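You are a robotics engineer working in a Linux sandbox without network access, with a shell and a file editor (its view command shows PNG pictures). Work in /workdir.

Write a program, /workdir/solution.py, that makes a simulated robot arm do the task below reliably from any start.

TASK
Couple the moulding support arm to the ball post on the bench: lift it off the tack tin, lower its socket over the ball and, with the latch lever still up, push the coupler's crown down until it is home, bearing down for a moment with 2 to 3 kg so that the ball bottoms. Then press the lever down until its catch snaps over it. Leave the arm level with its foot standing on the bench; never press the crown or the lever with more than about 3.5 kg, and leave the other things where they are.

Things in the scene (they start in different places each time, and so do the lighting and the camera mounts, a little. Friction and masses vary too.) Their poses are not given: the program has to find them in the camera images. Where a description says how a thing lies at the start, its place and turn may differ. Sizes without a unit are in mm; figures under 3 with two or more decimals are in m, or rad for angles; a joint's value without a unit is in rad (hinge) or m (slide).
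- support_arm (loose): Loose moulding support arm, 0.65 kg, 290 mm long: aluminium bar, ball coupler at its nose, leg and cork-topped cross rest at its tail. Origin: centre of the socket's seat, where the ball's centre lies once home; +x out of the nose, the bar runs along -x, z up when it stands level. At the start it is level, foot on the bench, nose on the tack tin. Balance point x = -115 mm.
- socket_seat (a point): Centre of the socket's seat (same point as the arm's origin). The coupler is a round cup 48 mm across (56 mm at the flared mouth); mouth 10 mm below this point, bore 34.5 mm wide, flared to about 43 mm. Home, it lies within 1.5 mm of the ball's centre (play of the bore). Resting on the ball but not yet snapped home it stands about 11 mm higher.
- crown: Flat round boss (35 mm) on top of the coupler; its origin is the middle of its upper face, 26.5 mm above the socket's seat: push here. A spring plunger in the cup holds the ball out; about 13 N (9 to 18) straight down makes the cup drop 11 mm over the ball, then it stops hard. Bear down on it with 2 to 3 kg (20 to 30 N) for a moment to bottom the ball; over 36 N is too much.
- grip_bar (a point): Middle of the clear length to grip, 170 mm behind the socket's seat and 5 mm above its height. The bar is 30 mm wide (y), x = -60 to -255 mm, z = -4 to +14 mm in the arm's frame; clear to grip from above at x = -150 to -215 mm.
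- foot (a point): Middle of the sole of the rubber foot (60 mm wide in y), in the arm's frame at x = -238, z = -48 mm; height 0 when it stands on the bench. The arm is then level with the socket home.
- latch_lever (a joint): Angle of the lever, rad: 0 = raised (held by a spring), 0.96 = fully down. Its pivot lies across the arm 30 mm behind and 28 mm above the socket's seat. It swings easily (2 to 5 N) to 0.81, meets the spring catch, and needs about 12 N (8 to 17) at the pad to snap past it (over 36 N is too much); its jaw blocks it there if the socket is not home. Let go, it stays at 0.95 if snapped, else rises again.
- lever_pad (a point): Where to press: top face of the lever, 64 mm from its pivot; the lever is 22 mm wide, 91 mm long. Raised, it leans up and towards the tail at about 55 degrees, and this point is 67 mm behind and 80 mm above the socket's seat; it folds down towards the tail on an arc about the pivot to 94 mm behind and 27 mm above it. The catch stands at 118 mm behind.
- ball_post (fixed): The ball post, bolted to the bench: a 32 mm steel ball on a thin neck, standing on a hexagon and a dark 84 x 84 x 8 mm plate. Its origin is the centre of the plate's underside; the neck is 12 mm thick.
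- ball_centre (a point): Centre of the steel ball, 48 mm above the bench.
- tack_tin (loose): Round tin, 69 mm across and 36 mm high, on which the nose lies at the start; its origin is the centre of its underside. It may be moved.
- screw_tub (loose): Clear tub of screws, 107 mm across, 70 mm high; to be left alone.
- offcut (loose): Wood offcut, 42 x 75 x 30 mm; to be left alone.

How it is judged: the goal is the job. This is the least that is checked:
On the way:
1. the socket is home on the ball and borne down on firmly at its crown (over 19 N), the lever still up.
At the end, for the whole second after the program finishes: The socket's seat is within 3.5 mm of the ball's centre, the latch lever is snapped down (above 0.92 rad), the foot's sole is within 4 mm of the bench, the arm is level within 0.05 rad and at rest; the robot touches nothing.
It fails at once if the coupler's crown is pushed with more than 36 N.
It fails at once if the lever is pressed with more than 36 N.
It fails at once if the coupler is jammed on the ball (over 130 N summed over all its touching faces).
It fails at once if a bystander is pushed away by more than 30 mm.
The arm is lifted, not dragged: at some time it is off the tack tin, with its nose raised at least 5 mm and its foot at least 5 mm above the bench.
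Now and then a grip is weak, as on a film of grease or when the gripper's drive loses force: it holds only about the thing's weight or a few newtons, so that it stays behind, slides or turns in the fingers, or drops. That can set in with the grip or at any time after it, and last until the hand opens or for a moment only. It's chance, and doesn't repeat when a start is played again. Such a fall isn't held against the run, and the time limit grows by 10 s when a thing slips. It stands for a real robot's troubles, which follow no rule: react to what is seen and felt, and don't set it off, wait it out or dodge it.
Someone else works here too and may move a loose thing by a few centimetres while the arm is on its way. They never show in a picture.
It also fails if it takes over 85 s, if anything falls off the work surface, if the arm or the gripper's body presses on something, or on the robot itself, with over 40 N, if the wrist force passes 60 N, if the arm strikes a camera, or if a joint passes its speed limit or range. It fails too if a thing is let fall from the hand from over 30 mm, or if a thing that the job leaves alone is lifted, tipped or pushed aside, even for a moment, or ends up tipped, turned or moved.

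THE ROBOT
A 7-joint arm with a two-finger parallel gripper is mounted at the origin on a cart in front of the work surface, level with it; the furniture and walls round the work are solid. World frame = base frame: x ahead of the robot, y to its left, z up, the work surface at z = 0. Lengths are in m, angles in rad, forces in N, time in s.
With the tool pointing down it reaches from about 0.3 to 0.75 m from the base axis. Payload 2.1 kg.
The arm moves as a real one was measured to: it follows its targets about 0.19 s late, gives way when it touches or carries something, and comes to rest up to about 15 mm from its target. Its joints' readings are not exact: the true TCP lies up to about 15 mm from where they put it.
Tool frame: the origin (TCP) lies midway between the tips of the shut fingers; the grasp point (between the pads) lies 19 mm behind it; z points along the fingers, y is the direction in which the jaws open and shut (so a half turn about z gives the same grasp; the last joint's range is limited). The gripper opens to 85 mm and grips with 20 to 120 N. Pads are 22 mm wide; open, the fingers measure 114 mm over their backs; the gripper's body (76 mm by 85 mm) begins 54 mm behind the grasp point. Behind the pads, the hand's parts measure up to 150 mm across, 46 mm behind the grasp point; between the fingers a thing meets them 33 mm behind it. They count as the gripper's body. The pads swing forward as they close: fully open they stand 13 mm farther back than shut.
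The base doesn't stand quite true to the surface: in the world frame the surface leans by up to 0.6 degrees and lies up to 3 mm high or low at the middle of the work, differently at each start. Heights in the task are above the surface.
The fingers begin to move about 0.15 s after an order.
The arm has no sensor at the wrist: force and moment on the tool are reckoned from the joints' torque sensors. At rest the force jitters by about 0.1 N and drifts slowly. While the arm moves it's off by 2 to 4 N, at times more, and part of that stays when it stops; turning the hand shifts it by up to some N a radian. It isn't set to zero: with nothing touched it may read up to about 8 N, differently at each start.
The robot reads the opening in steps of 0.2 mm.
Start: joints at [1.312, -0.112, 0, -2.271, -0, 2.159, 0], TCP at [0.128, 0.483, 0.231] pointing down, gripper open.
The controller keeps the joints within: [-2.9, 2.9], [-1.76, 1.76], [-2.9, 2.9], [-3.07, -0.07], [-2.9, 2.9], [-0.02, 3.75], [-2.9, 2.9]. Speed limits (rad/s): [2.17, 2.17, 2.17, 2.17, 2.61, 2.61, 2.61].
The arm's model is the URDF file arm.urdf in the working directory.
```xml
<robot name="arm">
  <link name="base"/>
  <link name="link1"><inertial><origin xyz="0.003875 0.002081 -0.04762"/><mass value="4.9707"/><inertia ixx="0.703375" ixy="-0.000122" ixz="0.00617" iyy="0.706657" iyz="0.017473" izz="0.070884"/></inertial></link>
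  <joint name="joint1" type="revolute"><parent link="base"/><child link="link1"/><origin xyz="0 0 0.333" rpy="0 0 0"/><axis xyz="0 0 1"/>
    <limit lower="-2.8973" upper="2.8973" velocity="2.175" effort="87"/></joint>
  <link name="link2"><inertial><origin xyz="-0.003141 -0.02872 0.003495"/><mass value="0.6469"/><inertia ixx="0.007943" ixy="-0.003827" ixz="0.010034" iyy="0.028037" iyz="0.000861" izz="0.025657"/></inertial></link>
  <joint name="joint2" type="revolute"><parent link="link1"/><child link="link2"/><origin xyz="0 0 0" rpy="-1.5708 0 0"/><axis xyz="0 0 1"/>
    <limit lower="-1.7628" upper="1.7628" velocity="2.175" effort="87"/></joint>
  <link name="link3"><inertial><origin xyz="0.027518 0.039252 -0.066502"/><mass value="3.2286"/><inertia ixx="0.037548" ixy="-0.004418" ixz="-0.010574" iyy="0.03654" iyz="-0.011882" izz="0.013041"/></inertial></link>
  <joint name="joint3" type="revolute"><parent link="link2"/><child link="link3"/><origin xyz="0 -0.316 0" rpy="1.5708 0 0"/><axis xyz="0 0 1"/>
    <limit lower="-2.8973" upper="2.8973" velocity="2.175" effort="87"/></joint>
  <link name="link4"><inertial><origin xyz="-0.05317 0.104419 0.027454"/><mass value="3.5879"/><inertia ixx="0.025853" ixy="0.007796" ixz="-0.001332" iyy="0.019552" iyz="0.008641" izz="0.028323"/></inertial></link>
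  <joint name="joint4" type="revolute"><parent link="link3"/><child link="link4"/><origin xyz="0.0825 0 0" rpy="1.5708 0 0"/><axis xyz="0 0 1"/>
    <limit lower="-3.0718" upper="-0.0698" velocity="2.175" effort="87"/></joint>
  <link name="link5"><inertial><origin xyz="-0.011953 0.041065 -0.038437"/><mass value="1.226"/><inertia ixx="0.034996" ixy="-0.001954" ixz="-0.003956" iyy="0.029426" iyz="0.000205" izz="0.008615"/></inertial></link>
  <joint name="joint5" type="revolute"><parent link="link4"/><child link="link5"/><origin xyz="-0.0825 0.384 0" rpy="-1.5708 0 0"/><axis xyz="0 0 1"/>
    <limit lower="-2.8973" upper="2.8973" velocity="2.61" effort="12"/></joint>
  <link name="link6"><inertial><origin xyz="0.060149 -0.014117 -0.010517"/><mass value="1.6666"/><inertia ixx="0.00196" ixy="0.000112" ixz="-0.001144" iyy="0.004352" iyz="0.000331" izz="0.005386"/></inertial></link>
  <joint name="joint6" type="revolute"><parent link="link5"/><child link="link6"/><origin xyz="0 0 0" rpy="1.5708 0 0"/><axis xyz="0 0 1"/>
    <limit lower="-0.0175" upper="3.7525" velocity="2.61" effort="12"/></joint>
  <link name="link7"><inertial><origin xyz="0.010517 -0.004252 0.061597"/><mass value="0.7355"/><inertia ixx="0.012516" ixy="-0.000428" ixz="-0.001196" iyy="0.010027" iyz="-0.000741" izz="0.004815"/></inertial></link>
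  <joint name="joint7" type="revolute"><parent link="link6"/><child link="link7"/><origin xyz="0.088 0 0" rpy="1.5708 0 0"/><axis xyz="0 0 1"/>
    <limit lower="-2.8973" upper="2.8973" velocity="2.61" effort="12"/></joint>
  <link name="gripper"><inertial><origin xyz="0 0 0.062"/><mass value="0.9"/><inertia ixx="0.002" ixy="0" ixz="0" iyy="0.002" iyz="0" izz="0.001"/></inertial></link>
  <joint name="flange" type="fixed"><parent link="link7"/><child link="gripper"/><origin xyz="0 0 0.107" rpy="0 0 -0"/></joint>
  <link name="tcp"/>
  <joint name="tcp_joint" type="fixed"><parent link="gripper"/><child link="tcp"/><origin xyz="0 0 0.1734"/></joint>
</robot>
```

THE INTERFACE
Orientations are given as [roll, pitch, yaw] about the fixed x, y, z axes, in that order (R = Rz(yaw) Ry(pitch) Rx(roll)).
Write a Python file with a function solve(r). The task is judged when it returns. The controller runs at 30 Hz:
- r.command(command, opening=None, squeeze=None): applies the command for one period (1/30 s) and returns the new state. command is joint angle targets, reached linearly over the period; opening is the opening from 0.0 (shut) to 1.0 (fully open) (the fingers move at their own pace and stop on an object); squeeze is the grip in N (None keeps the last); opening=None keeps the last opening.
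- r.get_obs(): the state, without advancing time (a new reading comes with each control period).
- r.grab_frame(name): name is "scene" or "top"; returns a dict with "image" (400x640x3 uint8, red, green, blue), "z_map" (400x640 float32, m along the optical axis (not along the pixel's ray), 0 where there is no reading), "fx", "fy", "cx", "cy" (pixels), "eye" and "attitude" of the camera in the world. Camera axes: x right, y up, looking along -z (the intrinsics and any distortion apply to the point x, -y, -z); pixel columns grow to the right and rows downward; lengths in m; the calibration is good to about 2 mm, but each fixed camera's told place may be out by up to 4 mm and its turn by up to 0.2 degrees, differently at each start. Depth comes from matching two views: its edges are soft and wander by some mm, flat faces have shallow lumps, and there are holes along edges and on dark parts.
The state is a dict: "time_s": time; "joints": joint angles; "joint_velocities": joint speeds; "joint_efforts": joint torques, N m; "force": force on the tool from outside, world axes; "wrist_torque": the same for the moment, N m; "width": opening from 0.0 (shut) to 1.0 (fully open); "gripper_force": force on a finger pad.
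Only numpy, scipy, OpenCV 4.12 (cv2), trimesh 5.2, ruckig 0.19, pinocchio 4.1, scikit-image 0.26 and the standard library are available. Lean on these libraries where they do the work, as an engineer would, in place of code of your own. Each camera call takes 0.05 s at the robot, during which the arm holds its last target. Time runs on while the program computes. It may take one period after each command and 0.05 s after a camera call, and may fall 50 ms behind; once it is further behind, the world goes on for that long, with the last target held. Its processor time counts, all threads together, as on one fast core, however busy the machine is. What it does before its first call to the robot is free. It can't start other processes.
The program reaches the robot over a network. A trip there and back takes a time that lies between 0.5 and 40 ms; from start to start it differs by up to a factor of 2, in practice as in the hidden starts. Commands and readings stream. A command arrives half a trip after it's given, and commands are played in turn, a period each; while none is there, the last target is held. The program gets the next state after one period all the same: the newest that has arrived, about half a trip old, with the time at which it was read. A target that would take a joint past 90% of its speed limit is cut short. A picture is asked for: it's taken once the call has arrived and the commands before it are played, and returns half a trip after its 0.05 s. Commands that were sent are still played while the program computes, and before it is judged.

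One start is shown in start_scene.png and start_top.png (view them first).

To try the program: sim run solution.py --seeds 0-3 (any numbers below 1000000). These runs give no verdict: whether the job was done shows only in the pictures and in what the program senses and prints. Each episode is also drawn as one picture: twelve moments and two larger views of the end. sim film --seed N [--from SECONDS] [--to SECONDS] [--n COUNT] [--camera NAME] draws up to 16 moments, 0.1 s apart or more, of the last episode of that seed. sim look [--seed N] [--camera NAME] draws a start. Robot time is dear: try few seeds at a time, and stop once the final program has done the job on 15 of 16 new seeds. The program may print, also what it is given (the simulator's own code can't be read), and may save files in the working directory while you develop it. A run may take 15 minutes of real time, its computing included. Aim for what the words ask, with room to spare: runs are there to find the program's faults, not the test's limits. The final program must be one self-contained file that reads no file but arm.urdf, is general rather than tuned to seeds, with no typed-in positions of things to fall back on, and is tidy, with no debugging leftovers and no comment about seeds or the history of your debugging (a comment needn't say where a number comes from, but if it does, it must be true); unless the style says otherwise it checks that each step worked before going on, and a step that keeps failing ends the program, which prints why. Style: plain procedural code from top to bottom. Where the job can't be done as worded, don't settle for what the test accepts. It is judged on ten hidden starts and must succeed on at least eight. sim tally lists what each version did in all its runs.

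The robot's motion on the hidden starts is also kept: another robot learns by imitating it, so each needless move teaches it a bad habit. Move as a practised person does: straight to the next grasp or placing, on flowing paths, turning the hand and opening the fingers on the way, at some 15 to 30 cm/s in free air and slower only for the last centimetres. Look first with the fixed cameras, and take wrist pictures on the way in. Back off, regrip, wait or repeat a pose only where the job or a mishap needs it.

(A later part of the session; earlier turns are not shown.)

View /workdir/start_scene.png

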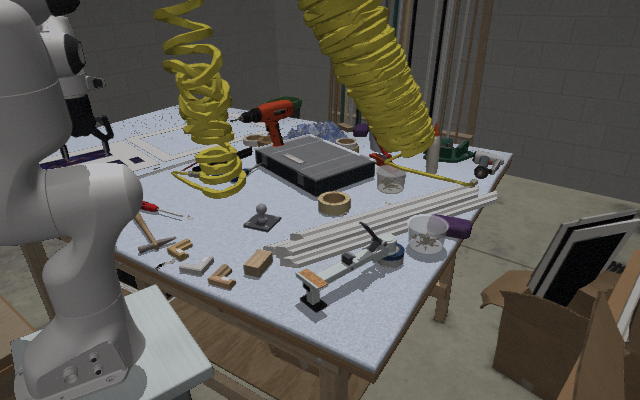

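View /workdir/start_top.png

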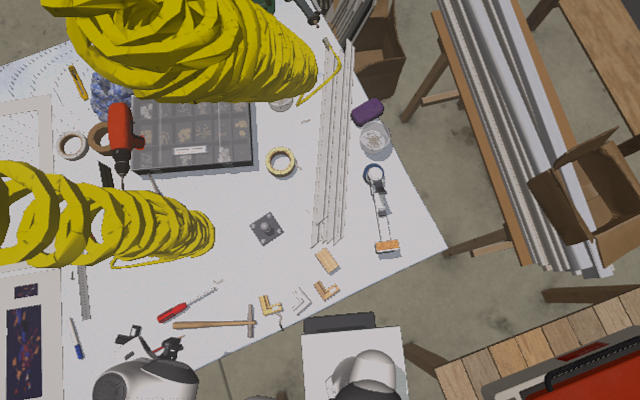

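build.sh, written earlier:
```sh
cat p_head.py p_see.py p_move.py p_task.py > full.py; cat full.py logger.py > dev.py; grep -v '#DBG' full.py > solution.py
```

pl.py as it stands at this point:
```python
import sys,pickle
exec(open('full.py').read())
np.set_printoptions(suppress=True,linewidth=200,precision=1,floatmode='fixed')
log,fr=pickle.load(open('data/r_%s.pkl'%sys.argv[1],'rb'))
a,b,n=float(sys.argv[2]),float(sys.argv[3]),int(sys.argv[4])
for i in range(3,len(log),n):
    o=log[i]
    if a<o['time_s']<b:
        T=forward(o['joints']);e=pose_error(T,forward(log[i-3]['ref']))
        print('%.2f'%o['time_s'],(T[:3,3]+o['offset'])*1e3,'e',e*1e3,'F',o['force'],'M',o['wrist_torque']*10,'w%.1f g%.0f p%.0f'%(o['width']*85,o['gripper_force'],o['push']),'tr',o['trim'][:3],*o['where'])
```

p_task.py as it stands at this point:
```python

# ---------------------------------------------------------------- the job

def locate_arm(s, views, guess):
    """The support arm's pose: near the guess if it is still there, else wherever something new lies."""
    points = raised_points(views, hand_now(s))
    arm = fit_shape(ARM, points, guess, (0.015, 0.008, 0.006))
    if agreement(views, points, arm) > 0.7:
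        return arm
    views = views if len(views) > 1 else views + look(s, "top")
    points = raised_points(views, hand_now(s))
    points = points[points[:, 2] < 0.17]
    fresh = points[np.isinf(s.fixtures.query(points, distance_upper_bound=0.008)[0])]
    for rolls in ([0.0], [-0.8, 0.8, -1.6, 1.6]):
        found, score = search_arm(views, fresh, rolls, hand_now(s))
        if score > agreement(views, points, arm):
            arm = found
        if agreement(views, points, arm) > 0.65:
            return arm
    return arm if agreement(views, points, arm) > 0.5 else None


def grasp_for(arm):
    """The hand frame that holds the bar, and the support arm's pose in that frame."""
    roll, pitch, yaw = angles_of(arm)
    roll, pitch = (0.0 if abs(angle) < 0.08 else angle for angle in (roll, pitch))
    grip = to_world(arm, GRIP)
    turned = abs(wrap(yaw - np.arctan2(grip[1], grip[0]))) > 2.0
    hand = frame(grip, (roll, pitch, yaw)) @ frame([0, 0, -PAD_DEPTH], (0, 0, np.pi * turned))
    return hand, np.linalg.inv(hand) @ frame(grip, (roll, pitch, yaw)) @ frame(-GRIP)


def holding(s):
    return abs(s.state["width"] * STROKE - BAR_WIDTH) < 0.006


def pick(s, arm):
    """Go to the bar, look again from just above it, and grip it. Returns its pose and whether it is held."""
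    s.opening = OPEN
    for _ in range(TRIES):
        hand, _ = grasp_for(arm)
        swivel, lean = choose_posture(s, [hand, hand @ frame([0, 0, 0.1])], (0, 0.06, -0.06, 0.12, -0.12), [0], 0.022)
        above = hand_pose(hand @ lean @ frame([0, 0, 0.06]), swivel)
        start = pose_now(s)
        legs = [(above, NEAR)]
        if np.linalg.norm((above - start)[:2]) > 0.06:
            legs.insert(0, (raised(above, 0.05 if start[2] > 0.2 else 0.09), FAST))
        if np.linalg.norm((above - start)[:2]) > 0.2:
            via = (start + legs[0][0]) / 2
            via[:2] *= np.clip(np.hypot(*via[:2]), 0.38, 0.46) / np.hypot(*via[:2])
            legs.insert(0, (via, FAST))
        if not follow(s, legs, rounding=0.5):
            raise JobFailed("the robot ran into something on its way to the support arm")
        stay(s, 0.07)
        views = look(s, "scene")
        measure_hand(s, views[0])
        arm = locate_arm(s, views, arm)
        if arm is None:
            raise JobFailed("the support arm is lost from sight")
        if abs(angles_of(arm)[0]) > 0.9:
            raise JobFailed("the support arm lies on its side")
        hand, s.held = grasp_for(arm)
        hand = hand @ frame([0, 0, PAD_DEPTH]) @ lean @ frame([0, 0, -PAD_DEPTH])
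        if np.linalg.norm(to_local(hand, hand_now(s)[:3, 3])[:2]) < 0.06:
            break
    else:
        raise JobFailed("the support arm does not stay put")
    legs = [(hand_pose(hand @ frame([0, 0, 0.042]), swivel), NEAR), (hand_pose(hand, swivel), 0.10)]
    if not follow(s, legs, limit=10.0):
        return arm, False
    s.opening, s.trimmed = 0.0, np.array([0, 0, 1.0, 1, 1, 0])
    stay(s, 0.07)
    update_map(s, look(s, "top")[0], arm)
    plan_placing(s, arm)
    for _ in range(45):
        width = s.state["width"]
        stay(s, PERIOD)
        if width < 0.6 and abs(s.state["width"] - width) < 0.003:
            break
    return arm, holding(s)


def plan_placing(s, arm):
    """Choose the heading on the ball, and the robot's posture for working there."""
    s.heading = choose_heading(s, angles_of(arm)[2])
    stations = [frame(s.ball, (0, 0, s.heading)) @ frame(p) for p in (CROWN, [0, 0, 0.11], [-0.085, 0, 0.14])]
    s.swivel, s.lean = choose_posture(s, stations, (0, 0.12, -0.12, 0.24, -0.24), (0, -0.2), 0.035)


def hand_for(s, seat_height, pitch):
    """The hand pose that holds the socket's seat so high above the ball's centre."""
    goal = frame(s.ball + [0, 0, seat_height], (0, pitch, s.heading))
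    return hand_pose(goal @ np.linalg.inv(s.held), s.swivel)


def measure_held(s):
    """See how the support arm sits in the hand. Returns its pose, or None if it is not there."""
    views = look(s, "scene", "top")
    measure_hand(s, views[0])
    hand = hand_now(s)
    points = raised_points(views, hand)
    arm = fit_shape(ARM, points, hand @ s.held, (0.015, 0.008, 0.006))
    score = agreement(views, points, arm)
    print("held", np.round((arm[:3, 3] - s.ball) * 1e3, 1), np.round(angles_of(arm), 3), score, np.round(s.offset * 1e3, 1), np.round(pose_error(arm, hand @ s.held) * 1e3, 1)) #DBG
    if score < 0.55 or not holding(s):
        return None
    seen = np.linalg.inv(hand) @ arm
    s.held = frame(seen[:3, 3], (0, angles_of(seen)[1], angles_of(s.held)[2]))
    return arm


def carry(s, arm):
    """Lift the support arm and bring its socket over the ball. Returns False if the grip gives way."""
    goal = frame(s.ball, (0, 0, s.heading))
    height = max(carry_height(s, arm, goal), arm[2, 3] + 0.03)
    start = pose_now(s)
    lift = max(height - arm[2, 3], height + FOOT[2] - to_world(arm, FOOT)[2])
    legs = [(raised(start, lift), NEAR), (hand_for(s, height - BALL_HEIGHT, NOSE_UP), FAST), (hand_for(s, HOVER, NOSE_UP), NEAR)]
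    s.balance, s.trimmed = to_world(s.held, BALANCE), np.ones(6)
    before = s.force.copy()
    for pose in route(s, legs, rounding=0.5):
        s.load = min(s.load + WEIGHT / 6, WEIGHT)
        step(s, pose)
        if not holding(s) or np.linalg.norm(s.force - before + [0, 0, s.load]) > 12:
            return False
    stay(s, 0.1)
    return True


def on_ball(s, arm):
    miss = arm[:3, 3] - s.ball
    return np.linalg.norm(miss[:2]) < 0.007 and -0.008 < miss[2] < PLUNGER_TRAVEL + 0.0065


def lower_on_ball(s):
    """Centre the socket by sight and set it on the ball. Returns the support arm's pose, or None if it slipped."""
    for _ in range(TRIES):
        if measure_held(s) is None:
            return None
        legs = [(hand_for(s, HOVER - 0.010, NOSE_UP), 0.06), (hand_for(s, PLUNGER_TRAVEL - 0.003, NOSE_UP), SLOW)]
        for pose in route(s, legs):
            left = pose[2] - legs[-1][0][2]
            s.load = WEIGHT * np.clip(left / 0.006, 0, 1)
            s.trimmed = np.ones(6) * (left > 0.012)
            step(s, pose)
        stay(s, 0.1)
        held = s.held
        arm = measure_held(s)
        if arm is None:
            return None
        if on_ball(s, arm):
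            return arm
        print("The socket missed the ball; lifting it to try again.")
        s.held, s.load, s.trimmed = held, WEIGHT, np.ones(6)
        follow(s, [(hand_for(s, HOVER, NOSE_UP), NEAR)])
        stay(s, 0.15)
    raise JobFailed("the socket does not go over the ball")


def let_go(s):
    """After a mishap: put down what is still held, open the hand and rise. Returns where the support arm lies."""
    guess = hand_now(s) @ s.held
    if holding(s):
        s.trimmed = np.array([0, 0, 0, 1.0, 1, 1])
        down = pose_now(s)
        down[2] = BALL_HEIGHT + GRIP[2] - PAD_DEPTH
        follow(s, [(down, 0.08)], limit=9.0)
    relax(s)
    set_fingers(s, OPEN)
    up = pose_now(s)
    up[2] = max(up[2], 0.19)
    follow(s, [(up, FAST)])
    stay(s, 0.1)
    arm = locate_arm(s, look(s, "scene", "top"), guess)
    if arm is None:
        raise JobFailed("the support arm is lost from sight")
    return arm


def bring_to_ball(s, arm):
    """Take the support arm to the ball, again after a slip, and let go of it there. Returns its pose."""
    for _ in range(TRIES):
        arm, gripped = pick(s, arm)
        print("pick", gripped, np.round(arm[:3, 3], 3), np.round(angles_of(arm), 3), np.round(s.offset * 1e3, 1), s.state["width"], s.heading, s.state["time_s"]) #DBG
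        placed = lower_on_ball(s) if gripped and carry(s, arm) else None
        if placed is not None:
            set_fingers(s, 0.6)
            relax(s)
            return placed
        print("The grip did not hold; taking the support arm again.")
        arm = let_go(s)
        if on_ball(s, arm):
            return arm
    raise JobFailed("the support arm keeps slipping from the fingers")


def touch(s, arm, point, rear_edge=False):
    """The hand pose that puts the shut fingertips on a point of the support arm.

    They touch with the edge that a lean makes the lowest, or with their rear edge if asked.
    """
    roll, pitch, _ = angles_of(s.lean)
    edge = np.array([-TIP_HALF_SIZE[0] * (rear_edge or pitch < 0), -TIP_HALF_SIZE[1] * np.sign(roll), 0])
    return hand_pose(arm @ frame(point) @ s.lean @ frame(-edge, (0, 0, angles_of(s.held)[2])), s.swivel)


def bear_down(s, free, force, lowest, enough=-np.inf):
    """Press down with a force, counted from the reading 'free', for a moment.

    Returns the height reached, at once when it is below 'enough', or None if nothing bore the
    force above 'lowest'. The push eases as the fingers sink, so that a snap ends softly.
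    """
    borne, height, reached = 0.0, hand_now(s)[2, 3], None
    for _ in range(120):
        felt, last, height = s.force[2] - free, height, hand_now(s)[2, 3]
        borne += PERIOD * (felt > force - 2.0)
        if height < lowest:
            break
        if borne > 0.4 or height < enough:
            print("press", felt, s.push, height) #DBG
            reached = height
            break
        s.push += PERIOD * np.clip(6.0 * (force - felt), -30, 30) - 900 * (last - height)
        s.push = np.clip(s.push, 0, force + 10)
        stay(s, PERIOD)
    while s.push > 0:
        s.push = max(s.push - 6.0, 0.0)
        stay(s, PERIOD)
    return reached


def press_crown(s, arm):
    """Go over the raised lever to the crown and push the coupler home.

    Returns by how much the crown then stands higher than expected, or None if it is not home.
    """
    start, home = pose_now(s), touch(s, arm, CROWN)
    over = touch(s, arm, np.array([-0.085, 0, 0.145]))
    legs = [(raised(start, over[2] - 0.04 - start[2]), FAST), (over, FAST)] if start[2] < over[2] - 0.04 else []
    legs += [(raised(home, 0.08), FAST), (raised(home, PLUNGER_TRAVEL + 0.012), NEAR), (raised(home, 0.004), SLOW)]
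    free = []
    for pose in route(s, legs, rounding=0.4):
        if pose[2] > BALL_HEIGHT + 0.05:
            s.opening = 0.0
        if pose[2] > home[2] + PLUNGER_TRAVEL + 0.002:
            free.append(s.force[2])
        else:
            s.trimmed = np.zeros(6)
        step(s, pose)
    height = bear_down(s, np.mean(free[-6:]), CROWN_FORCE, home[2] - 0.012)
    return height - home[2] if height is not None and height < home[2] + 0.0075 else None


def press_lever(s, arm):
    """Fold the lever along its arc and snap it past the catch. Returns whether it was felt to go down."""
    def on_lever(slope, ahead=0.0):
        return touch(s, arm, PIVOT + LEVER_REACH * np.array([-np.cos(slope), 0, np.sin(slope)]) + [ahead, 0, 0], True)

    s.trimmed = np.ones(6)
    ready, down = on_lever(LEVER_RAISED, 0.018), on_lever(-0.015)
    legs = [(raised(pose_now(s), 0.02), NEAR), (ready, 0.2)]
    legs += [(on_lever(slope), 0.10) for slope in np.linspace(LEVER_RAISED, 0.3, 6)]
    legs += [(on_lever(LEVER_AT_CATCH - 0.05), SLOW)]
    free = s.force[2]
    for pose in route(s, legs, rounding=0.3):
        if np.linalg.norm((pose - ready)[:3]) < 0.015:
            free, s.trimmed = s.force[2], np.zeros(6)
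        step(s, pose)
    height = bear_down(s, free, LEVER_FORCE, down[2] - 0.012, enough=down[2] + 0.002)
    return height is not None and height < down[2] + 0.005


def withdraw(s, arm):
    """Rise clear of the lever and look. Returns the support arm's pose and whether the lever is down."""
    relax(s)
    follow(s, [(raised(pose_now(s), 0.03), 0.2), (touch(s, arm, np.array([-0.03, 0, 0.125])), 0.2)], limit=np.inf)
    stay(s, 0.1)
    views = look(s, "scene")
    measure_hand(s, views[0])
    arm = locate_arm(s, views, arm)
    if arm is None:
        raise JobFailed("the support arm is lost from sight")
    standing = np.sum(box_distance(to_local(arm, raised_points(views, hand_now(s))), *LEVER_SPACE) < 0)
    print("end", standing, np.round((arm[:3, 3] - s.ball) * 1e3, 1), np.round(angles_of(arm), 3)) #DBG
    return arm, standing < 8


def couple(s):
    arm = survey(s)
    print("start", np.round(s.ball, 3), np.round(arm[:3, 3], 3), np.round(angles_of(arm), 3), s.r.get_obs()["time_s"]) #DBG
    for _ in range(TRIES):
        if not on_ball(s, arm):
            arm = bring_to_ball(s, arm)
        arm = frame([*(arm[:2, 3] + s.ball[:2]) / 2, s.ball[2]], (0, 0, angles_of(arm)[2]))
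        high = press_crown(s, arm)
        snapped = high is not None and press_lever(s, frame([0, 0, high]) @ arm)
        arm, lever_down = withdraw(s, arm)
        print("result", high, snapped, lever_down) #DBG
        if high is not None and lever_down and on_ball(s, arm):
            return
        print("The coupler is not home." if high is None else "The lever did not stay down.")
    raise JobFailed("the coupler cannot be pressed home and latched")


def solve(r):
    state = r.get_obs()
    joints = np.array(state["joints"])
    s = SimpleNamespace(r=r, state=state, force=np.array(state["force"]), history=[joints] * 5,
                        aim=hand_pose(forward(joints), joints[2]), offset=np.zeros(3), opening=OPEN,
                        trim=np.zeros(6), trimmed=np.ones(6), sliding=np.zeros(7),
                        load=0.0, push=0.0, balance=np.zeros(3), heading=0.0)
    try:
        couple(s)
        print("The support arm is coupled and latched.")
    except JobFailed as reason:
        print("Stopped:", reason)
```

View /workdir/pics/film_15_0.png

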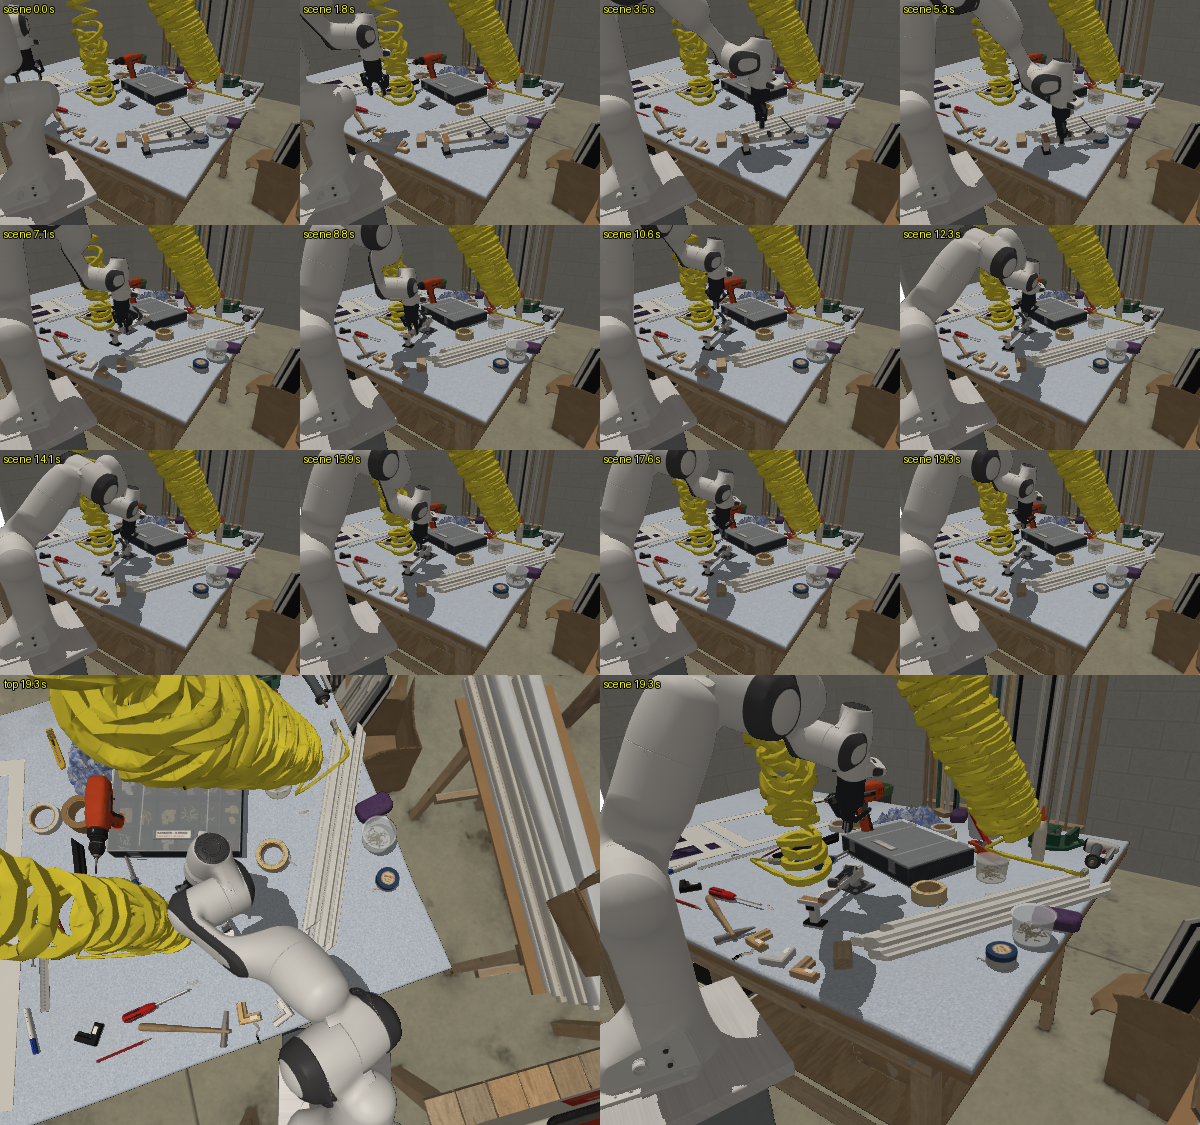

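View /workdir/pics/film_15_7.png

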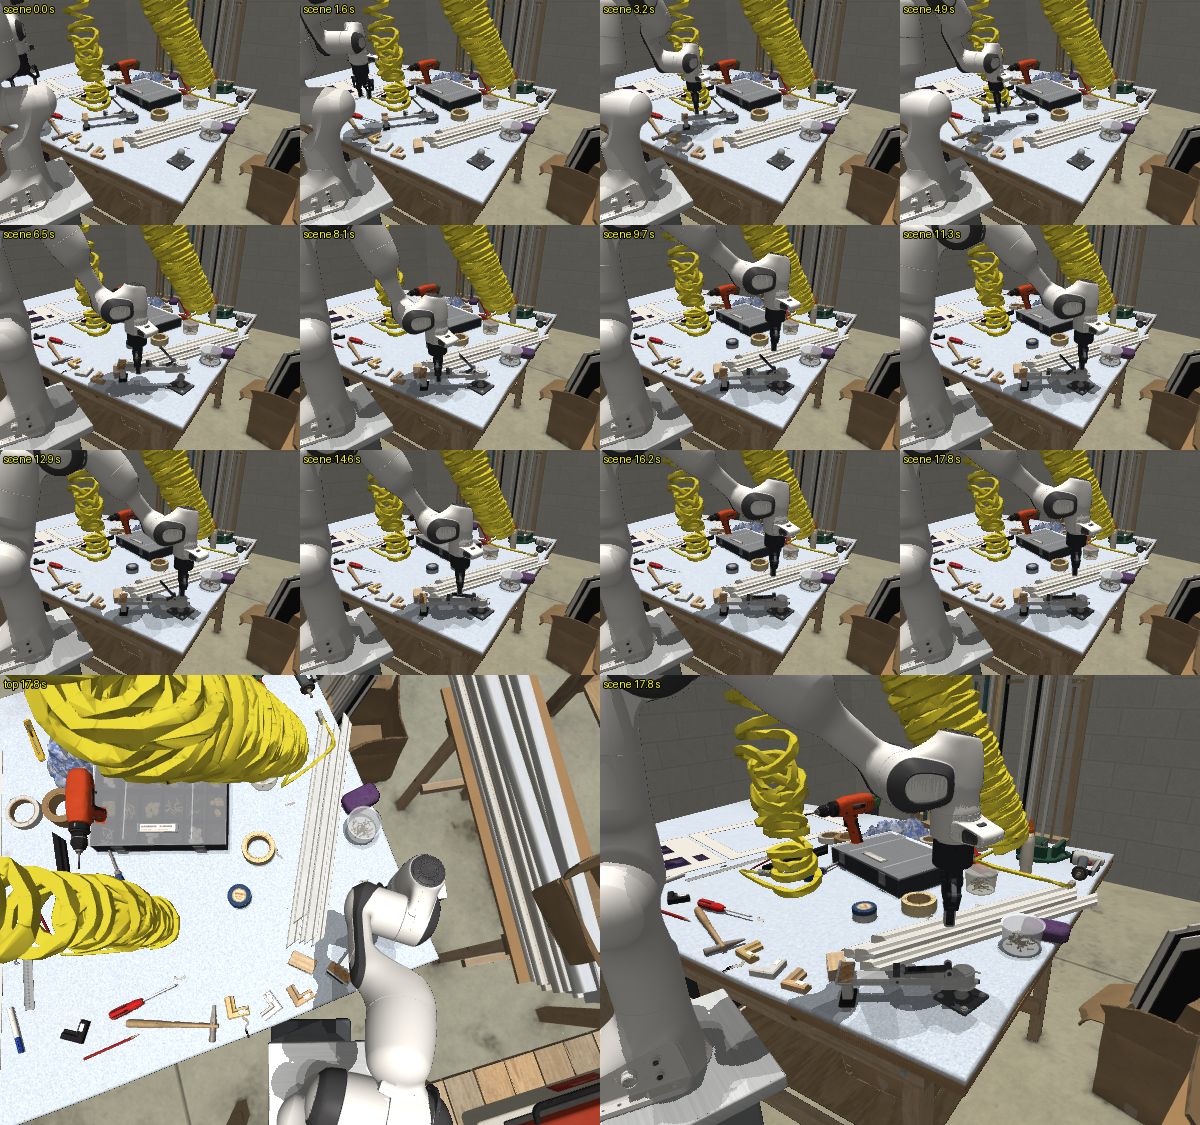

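```bash
cd /workdir; cat > sn.py <<'E'
import sys,pickle
exec(open('full.py').read())
np.set_printoptions(suppress=True,linewidth=250,precision=1,floatmode='fixed')
for tag in sys.argv[1:]:
    log,fr=pickle.load(open('data/r_%s.pkl'%tag,'rb'))
    idx=[i for i,o in enumerate(log) if o['where']==['bear_down']]
    for g in np.split(idx,np.flatnonzero(np.diff(idx)>1)+1):
        z=np.array([forward(o['joints'])[2,3] for o in log]);k=g[np.argmin(z[g]-z[g-1])];r=range(k-9,k+5)
        f0=np.mean([log[i]['force'][2] for i in range(g[0]-16,g[0]-11)])
        print(tag,len(g),'\n z',(z[r]-z[k+4])*1e3,'\n v',np.array([-(jacobian(log[i]['joints'],TCP)@log[i]['joint_velocities'])[2]*1e3 for i in r]),'\n F',np.array([log[i]['force'][2]-f0 for i in r]),'\n p',np.array([log[i]['push'] for i in r]))
E
python sn.py 44389 38435 60732
```

```text
44389 60 
 z [ 9.3  9.3  9.1  9.0  8.5  7.7  6.5  4.7  2.0 -0.7 -0.5 -0.1 -0.0  0.0] 
 v [  1.8   1.8   1.8   8.9  19.7  30.4  45.8  65.3  98.0  18.8 -17.6  -2.3  -1.4   0.3] 
 F [13.8 14.6 15.7 13.7 14.3 12.8 11.4  8.9  7.7 34.8 23.5 18.2 16.6 16.8] 
 p [18.6 19.5 20.4 21.3 22.2 22.8 23.0 22.9 22.3 20.9 18.8 19.2 20.2 21.3]
44389 30 
 z [ 9.1  8.9  8.8  8.3  7.6  6.3  5.1  3.3  0.5 -2.6 -3.2 -2.5 -1.3  0.0] 
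 v [  2.4   4.2   8.1  17.1  31.4  36.8  48.6  68.4 103.1  48.6  -7.0 -26.0 -36.2 -39.5] 
 F [ 8.9  8.9  8.3  7.3  5.8  7.4  4.2  2.1 -0.9 11.6 19.7 14.7  5.4 -0.2] 
 p [15.3 16.2 17.1 17.9 18.5 18.8 18.7 18.7 18.0 12.0  6.0  0.0  0.0  0.0]
38435 59 
 z [ 9.4  9.0  8.5  7.9  7.3  6.5  5.3  3.8  1.8 -0.4 -0.1 -0.1 -0.0  0.0] 
 v [10.7 15.7 13.3 17.6 22.5 28.7 39.1 53.6 69.4 14.7  2.0 -1.7 -1.6  0.3] 
 F [ 9.1 11.5 12.0 12.7 12.4 12.3  9.8  7.3  6.1 50.8 12.5 15.0 13.5 12.8] 
 p [16.1 17.0 17.5 18.1 18.6 19.0 19.3 19.2 18.9 18.1 15.1 15.4 15.9 17.0]
38435 29 
 z [ 7.7  7.6  7.4  7.0  6.3  5.2  4.1  2.5  0.5 -2.3 -3.0 -2.0 -0.9  0.0] 
 v [  1.7   3.9   7.8  16.0  28.0  33.3  40.6  54.2  80.6  55.5 -14.6 -31.5 -26.2 -28.7] 
 F [ 9.0  8.9  8.5  7.6  6.7 10.2  6.6  5.6  1.6 12.8 23.2 13.8  2.2 -1.3] 
 p [13.9 14.8 15.7 16.5 17.2 17.5 17.5 17.5 17.1 11.1  5.1  0.0  0.0  0.0]
60732 54 
 z [ 9.1  9.0  9.0  8.9  8.5  7.7  6.6  5.0  2.8  0.0 -0.1 -0.1 -0.0  0.0] 
 v [ 1.9  0.6  1.2  5.9 15.9 27.8 42.0 57.9 75.1 71.4 -2.6 -2.4 -1.1  0.3] 
 F [14.1 15.0 15.7 13.8 14.4 13.9 12.9 11.5  8.2 28.7 13.6 19.3 18.8 18.5] 
 p [14.4 15.3 16.3 17.3 18.2 18.8 19.1 19.1 18.7 17.7 16.1 17.0 18.0 19.0]
60732 30 
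 z [ 7.7  7.5  7.3  6.8  6.1  5.0  3.9  2.3  0.1 -2.2 -2.4 -1.5 -0.7  0.0] 
 v [  2.9   5.0  10.0  18.2  29.4  31.5  41.5  54.2  84.4  30.1 -19.5 -23.9 -17.9 -24.2] 
 F [ 7.7  7.7  7.2  6.5  5.6  8.7  5.0  4.8  0.1 19.4 22.4 11.5  2.7  0.6] 
 p [14.7 15.7 16.5 17.3 17.9 18.2 18.3 18.2 17.8 11.8  5.8  0.0  0.0  0.0]
```

```bash
cd /workdir; cat > s1.py <<'E'
import numpy as np
def sim(k,B,P,rate,delay,prof):
    h=.001;z=0;v=0;push=3;m=5.5;cmds=[3];obs=[(0,0,0)];t=0;last=0;pk=0;ff=0
    for i in range(6000):
        t=i*h
        F=np.interp(z,[0,.0015,.004,.009,.012],np.array(prof)*P)
        if i%33==0:
            zo,vo,Fo=obs[max(0,len(obs)-20)];ff+=.5*(Fo-ff)
            push=max(0,push+np.clip(6*(25-ff),-30,rate)/30-k*(zo-last));last=zo;cmds.append(max(push-B*max(vo,0),0))
        u=np.interp(t-delay,np.arange(len(cmds))*.033,cmds)
        a=u+650*(.005-z)-110*v-F
        if abs(v)<1e-4 and abs(a)<3: v=0
        else: v+=h*(a-3*np.sign(v if abs(v)>=1e-4 else a))/m
        z+=h*v;obs.append((z,v,F))
        if z>.012: return '%3.0f %4.1f %.2fs'%(v*1e3,u,t)
    return 'stall'
for k,B,rate in((900,0,30),(2000,0,30),(900,150,30),(900,300,30),(1500,150,30),(1500,250,30),(2000,200,30),(2500,250,40),(1500,400,30)):
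    print(k,B,rate,[sim(k,B,P,rate,d,pr) for d in(.04,.065) for P,pr in((9,[0,1,.85,.45,.4]),(18,[0,1,.85,.45,.4]),(15,[0,1,.8,0,0]))])
E
python s1.py
```

```text
900 0 30 [' 44 15.0 0.66s', ' 82 23.9 0.90s', '110 21.0 0.78s', ' 50 15.9 0.67s', ' 87 24.9 0.92s', '113 21.8 0.80s']
2000 0 30 [' 28 14.4 1.07s', ' 48 17.7 0.98s', ' 89 16.6 0.84s', ' 23 14.7 1.16s', ' 68 20.9 0.98s', '101 19.0 0.86s']
900 150 30 [' 30 13.5 0.80s', ' 39 18.1 0.98s', ' 75 14.5 0.82s', ' 27 15.1 0.84s', ' 48 18.2 0.96s', ' 87 16.2 0.83s']
900 300 30 [' 46 20.1 0.94s', ' 75 20.4 1.05s', ' 72 13.3 0.90s', ' 72 19.9 0.85s', ' 22 18.8 1.12s', ' 27  6.8 0.88s']
1500 150 30 [' 10 14.0 1.01s', ' 16 15.7 1.09s', ' 58 11.5 0.87s', ' 40 15.1 0.94s', ' 19 14.1 1.03s', ' 76 14.1 0.86s']
1500 250 30 [' 36 16.4 1.01s', ' 40 15.3 1.11s', ' 50  9.8 0.94s', ' 47 13.7 0.92s', ' 52 22.7 1.20s', ' 31  7.3 0.90s']
2000 200 30 [' 27 13.3 1.11s', '  8 17.4 1.31s', ' 28  7.0 0.97s', ' 16  9.6 1.01s', ' 37 19.6 1.26s', ' 39  8.0 0.92s']
2500 250 40 [' 25 15.5 1.04s', ' 25 12.2 1.00s', ' 42 14.1 0.95s', ' 41 14.6 0.94s', ' 43 20.7 1.09s', ' 39  7.5 0.80s']
1500 400 30 [' 53 14.7 1.00s', ' 75 27.1 1.29s', ' 54  3.9 0.96s', ' 34  8.0 0.91s', ' 83 26.2 1.21s', ' 91 20.6 1.04s']
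```

```bash
cd /workdir; cat > ed.py <<'E'
def sub(fn,a,b):
    s=open(fn).read();assert a in s,(fn,a);open(fn,'w').write(s.replace(a,b))
def between(fn,a,b,new):
    s=open(fn).read();i=s.index(a);j=s.index(b,i) if b else len(s);open(fn,'w').write(s[:i]+new+s[j:])
E
python - <<'E'
from ed import *
between('p_task.py','def bear_down','def press_crown','''def bear_down(s, free, force, lowest, enough=-np.inf):
    """Press down with a force, counted from the reading 'free', for a moment or until below 'enough'.

    Returns the heights of the first firm touch and of the end, or None if nothing bore the
    force above 'lowest'. The push eases as the fingers sink, so that a snap ends softly.
    """
    effort, borne, height = 3.0, 0.0, hand_now(s)[2, 3]
    touched, result = None, None
    for _ in range(150):
        felt, last, height = s.force[2] - free, height, hand_now(s)[2, 3]
        if touched is None and felt > 6.0:
            touched = height
        borne += PERIOD * (felt > force - 2.0)
        if height < lowest:
            break
        if borne > 0.4 or height < enough:
            print("press", felt, s.push, touched, height) #DBG
            result = (height if touched is None else touched, height)
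            break
        effort += PERIOD * np.clip(7.0 * (force - felt), -30, 50 if felt < 6.0 else 32) - 1700 * (last - height)
        effort = np.clip(effort, 0, force + 12)
        sinking = -jacobian(s.state["joints"], TCP)[2] @ s.state["joint_velocities"]
        s.push = max(effort - 170 * max(sinking, 0), 0)
        stay(s, PERIOD)
    while s.push > 0:
        s.push = max(s.push - 6.0, 0.0)
        stay(s, PERIOD)
    return result


''')
between('p_task.py','        if pose[2] > home[2] + PLUNGER_TRAVEL + 0.002','def press_lever','''        clear = pose[2] > home[2] + PLUNGER_TRAVEL + 0.004
        if clear:
            free.append(s.force[2])
        s.trimmed = np.ones(6) * clear
        step(s, pose)
    result = bear_down(s, np.mean(free[-6:]), CROWN_FORCE, home[2] - 0.012)
    if result is None:
        return None
    touched, height = result
    return height - home[2] if touched - height > 0.007 or height < home[2] + 0.006 else None


''')
sub('p_task.py','''    height = bear_down(s, free, LEVER_FORCE, down[2] - 0.012, enough=down[2] + 0.002)
    return height is not None and height < down[2] + 0.005''','''    bear_down(s, free, LEVER_FORCE, down[2] - 0.012, enough=down[2] + 0.001)''')
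sub('p_task.py',' Returns whether it was felt to go down."""','"""')
sub('p_task.py','''        snapped = high is not None and press_lever(s, frame([0, 0, high]) @ arm)
''','''        if high is not None:
            press_lever(s, frame([0, 0, high]) @ arm)
''')
sub('p_task.py','high, snapped, lever','high, lever')
sub('p_task.py','(raised(home, 0.004), SLOW)','(raised(home, 0.002), SLOW)')
sub('p_task.py','LEVER_AT_CATCH - 0.05','LEVER_AT_CATCH - 0.1')
E
sh build.sh; sim run dev.py --seeds 10-17
```

```text
seed 10: ran (18.97 s, 0.17 s of it while the program computed)
  peaks (forces smoothed over 0.04 s; joint_speed as a share of its limit): {'wrist_N': 25.43, 'joint_speed': 0.34}
  printed:
    start [0.533 0.181 0.049] [ 0.659 -0.177  0.049] [ 0.028 -0.004 -0.239] 0.4833
    posture 0.0 [ 0. -0.  0.] 0.06999999999999999
    posture 0.0 [ 0. -0.  0.] 0.06999999999999999
    pick True [ 0.659 -0.179  0.047] [ 0.015  0.007 -0.249] [0. 0. 0.] 0.33386416861826695 -0.6223483381958739 5.4167
    held [-5.4 -2.4 35.7] [ 0.002 -0.025 -0.61 ] 0.816219973335305 [0. 0. 0.] [-3.5 -3.6 -5.1  6.1 -1.5 13.2]
    held [-1.9  0.9  7.3] [ 0.025 -0.039 -0.603] 0.7917302967160517 [0. 0. 0.] [  0.2  -1.1   2.2  13.1 -24.1  11.4]
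    press 26.518065423948748 22.053740546975956 0.09106506667319952 0.08141785055875372
    press 4.931737469964759 6.847504863886893 0.0918441205263591 0.0817324413887287
    end 0 [-1.7  1.  -1.5] [ 0.035 -0.01  -0.605]
    result 0.005429900192877812 True
    The support arm is coupled and latched.
    log 53468
seed 11: ran (18.87 s, 0.18 s of it while the program computed)
  peaks (forces smoothed over 0.04 s; joint_speed as a share of its limit): {'wrist_N': 26.21, 'joint_speed': 0.33}
  printed:
    start [0.594 0.224 0.049] [ 0.612 -0.152  0.048] [-0.023 -0.006 -0.407] 0.4917
    posture 0.0 [ 0. -0.  0.] 0.06999999999999999
    posture 0.0 [ 0. -0.  0.] 0.05882591198693171
    pick True [ 0.611 -0.152  0.048] [ 0.028 -0.003 -0.41 ] [-11.2   2.6  -2.2] 0.3315456674473068 -0.4092903091447863 5.1917
    held [-0.8 -8.6 42.3] [-0.059 -0.036 -0.4  ] 0.831499618074609 [-15.   -2.8  -0.9] [  3.4  -3.6  -0.3 -55.1  12.9   7.4]
    held [-0.4  0.5  7.8] [-0.068 -0.041 -0.389] 0.798262804368043 [-14.7  -5.   -0.5] [  0.    3.1   1.8 -68.2  19.1  11.9]
    press 26.192719425189857 25.955393027988848 0.08671129303734518 0.07627269548939078
    press 1.293511572785154 9.248297136027311 0.08447675473400704 0.07766739031153694
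    end 0 [ 0.3 -0.5 -4.5] [ 0.018  0.012 -0.387]
    result 0.0004942277124086736 True
    The support arm is coupled and latched.
    log 59282
seed 12: ran (17.74 s, 0.17 s of it while the program computed)
  peaks (forces smoothed over 0.04 s; joint_speed as a share of its limit): {'wrist_N': 24.17, 'joint_speed': 0.55}
  printed:
    start [ 0.574 -0.181  0.049] [0.586 0.17  0.047] [ 0.032  0.001 -0.433] 0.4833
    posture 0.0 [ 0. -0.  0.] 0.06999999999999999
    posture 0.0 [ 0. -0.  0.] 0.06999999999999999
    pick True [0.586 0.17  0.048] [ 0.004 -0.005 -0.439] [-8.  -0.2 -5.6] 0.3315456674473068 -0.44526757457881083 4.2833
    held [ 3.6  2.2 26.6] [ 0.012  0.035 -0.45 ] 0.8674626861865494 [ -6.5   4.8 -14.3] [ 2.1 -2.1 -4.8 36.7 48.8 -3.1]
    held [ 1.6  2.4 14. ] [ 0.075 -0.057 -0.443] 0.8482563548241714 [-4.8  3.4 -0.6] [ -0.7   0.1  -9.1  55.8 -50.1  -0.2]
    press 26.280270095043583 20.926792032765174 0.09574172274741789 0.08167432811366383
    press 1.1297670810415008 9.37107096748707 0.09041922704300888 0.08260509847949012
    end 0 [ 1.8 -1.8 -0.3] [ 0.008 -0.002 -0.465]
    result 0.006635100613957945 True
    The support arm is coupled and latched.
    log 31985
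seed 13: ran (18.09 s, 0.1 s of it while the program computed)
  peaks (forces smoothed over 0.04 s; joint_speed as a share of its limit): {'wrist_N': 26.2, 'joint_speed': 0.52}
  printed:
    start [ 0.627 -0.164  0.048] [0.583 0.255 0.047] [ 0.01  -0.002 -0.558] 0.4083
    posture 0.0 [ 0.06 -0.    0.  ] 0.024390015953189386
    posture 0.0 [ 0. -0.  0.] 0.06999999999999999
    pick True [0.583 0.254 0.048] [ 0.018 -0.01  -0.555] [-7.9  0.7 -5.9] 0.3315456674473068 -0.45534496277177056 4.3417
    held [-2.9  4.2 34.3] [-0.039  0.003 -0.472] 0.8783958147335689 [-7.5  6.  -3.7] [ -0.9  -1.6  -5.5 -26.9  36.5 -11.7]
    held [-0.8  1.2 10.6] [-0.016 -0.045 -0.461] 0.8617582618998963 [-7.5  5.8 -2. ] [ -0.5   0.2   1.7 -18.3  -6.1 -11.8]
    press 26.452693516792316 24.927780393135244 0.08726810404199432 0.07685888354750937
    press 2.027909155098487 5.472364194753964 0.08668353175830858 0.0779670040248693
    end 0 [-1.3 -0.2 -1.3] [ 0.051 -0.001 -0.456]
    result 0.002182173164470516 True
    The support arm is coupled and latched.
    log 35505
seed 14: ran (18.12 s, 0.18 s of it while the program computed)
  peaks (forces smoothed over 0.04 s; joint_speed as a share of its limit): {'wrist_N': 26.16, 'joint_speed': 0.54}
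  printed:
    start [ 0.643 -0.187  0.049] [0.589 0.338 0.047] [0.006 0.005 0.065] 0.4917
    posture 0.0 [ 0. -0.  0.] 0.043210716558547316
    posture 0.0 [ 0. -0.  0.] 0.06999999999999999
    pick True [0.589 0.338 0.044] [-0.003  0.007  0.062] [-9.6  3.8 -3. ] 0.33386416861826695 0.05657721495516749 4.025
    held [ 6.1  9.6 27.5] [0.007 0.036 0.052] 0.8194198461858063 [-9.6  3.8 -3. ] [  6.5   9.3 -13.3   4.3  62.3  -5.1]
    held [-0.6  0.4 12.8] [-0.005 -0.056  0.058] 0.8077998967617513 [-9.6  3.8 -3. ] [ -0.5   0.4   3.9  -0.  -21.7   1.4]
    press 25.86106547161024 27.22216038691466 0.08815479508186444 0.07714123299491396
    press 7.678881170335625 3.8915943950975382 0.08678699882165322 0.07843527125957453
    end 0 [ 0.7 -1.3 -0.7] [-0.012  0.003  0.041]
    result 0.0018804808657727767 True
    The support arm is coupled and latched.
    log 41143
seed 15: ran (19.37 s, 0.2 s of it while the program computed)
  peaks (forces smoothed over 0.04 s; joint_speed as a share of its limit): {'wrist_N': 26.72, 'joint_speed': 0.32}
  printed:
    start [0.535 0.24  0.049] [ 0.663 -0.177  0.049] [-0.006 -0.009 -0.206] 0.5083
    posture 0.0 [ 0. -0.  0.] 0.06999999999999999
    posture 0.0 [ 0. -0.  0.] 0.06999999999999999
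    pick True [ 0.662 -0.176  0.048] [-0.008 -0.001 -0.203] [-4.8  2.2  0.9] 0.3315456674473068 -0.40861270140218653 5.475
    held [-1.4 -9.5 33. ] [-0.039 -0.022 -0.416] 0.8225108742221605 [-6.9 -5.2 -1.9] [  0.7  -2.7  -4.9 -31.   18.1 -10.7]
    held [ 1.1 -4.3  6.4] [-0.053  0.002 -0.439] 0.8064092051466937 [-5.5 -4.8 -1.7] [ -2.2  -2.7  -8.8 -42.8  60.7 -25.7]
    press 26.330833130543777 25.933931071781483 0.08625110967588628 0.07642002317022206
    press 2.6596806011383265 5.265118549808838 0.08629031694664924 0.07728812408057184
    end 0 [-0.1 -2.2 -3.9] [ 0.007  0.01  -0.417]
    result 0.0007029439590865716 True
    The support arm is coupled and latched.
    log 63496
seed 16: ran (17.49 s, 0.1 s of it while the program computed)
  peaks (forces smoothed over 0.04 s; joint_speed as a share of its limit): {'wrist_N': 25.78, 'joint_speed': 0.46}
  printed:
    start [ 0.558 -0.215  0.048] [0.56  0.154 0.046] [ 0.008  0.001 -0.482] 0.4083
    posture 0.0 [ 0. -0.  0.] 0.06999999999999999
    posture 0.0 [ 0. -0.  0.] 0.06999999999999999
    pick True [0.56  0.153 0.046] [ 0.017  0.006 -0.487] [-4.7  2.2 -5.3] 0.33386416861826695 -0.6283108267543924 4.2417
    held [ 2.2  4.2 38.6] [ 0.009 -0.021 -0.627] 0.8141695510308664 [-2.5  5.9 -4.2] [ 0.6  1.6 -3.6  8.2  0.7  5.6]
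    held [0.5 2.7 9. ] [ 0.022 -0.037 -0.612] 0.8693559878165157 [-3.   6.7 -1.2] [  1.1  -0.2  -1.2  15.  -18.9  11.8]
    press 26.351307499980795 20.714666489688977 0.09229270912858716 0.08221883868223
    press 2.826602560089607 4.782059244431257 0.091249789774334 0.08274201924468043
    end 0 [-0.1  1.9  0.2] [ 0.025 -0.003 -0.62 ]
    result 0.007964643991811196 True
    The support arm is coupled and latched.
    log 47532
seed 17: ran (23.92 s, 0.25 s of it while the program computed)
  peaks (forces smoothed over 0.04 s; joint_speed as a share of its limit): {'wrist_N': 26.26, 'joint_speed': 0.38}
  printed:
    start [0.484 0.176 0.048] [ 0.645 -0.18   0.049] [ 0.033 -0.007 -0.255] 0.5583
    posture 0.0 [ 0. -0.  0.] 0.06999999999999999
    posture 0.0 [ 0. -0.  0.] 0.06999999999999999
    pick True [ 0.645 -0.18   0.049] [ 0.004 -0.007 -0.255] [-4.7  6.2 -3.5] 0.3315456674473068 -0.7515253903210484 5.4917
    The grip did not hold; taking the support arm again.
    posture 0.0 [ 0. -0.  0.] 0.06999999999999999
    posture 0.0 [ 0. -0.  0.] 0.06999999999999999
    pick True [ 0.646 -0.178  0.049] [ 0.024 -0.009 -0.25 ] [-5.   6.3 -2.3] 0.3315456674473068 -0.7815253903210484 9.925
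    held [ -4.1 -10.6  29.3] [-0.018  0.004 -0.772] 0.822141778375518 [-8.  -1.9 -5.8] [-0.5 -3.3 -9.   9.4 36.   6.1]
    held [ 2.3 -2.   9.6] [ 0.034 -0.037 -0.768] 0.8095341473392313 [-9.7 -1.1 -5.9] [  2.5   0.6   2.7  21.1 -27.2  16.7]
    press 26.568648169882078 25.32473682413341 0.0848064058261548 0.07478129146998731
    press 1.8855683699925374 8.540901079604115 0.08513955832071758 0.07581892394061741
    end 0 [ 1.4 -2.7 -1.2] [ 0.014 -0.001 -0.771]
    result 0.0006588177588194855 True
    The support arm is coupled and latched.
    log 38763
seed 10 drawn, picture: /workdir/pics/film_23_10.png
seed 11 drawn, picture: /workdir/pics/film_23_11.png
seed 12 drawn, picture: /workdir/pics/film_23_12.png
seed 13 drawn, picture: /workdir/pics/film_23_13.png
seed 14 drawn, picture: /workdir/pics/film_23_14.png
seed 15 drawn, picture: /workdir/pics/film_23_15.png
seed 16 drawn, picture: /workdir/pics/film_23_16.png
seed 17 drawn, picture: /workdir/pics/film_23_17.png
8 run
```

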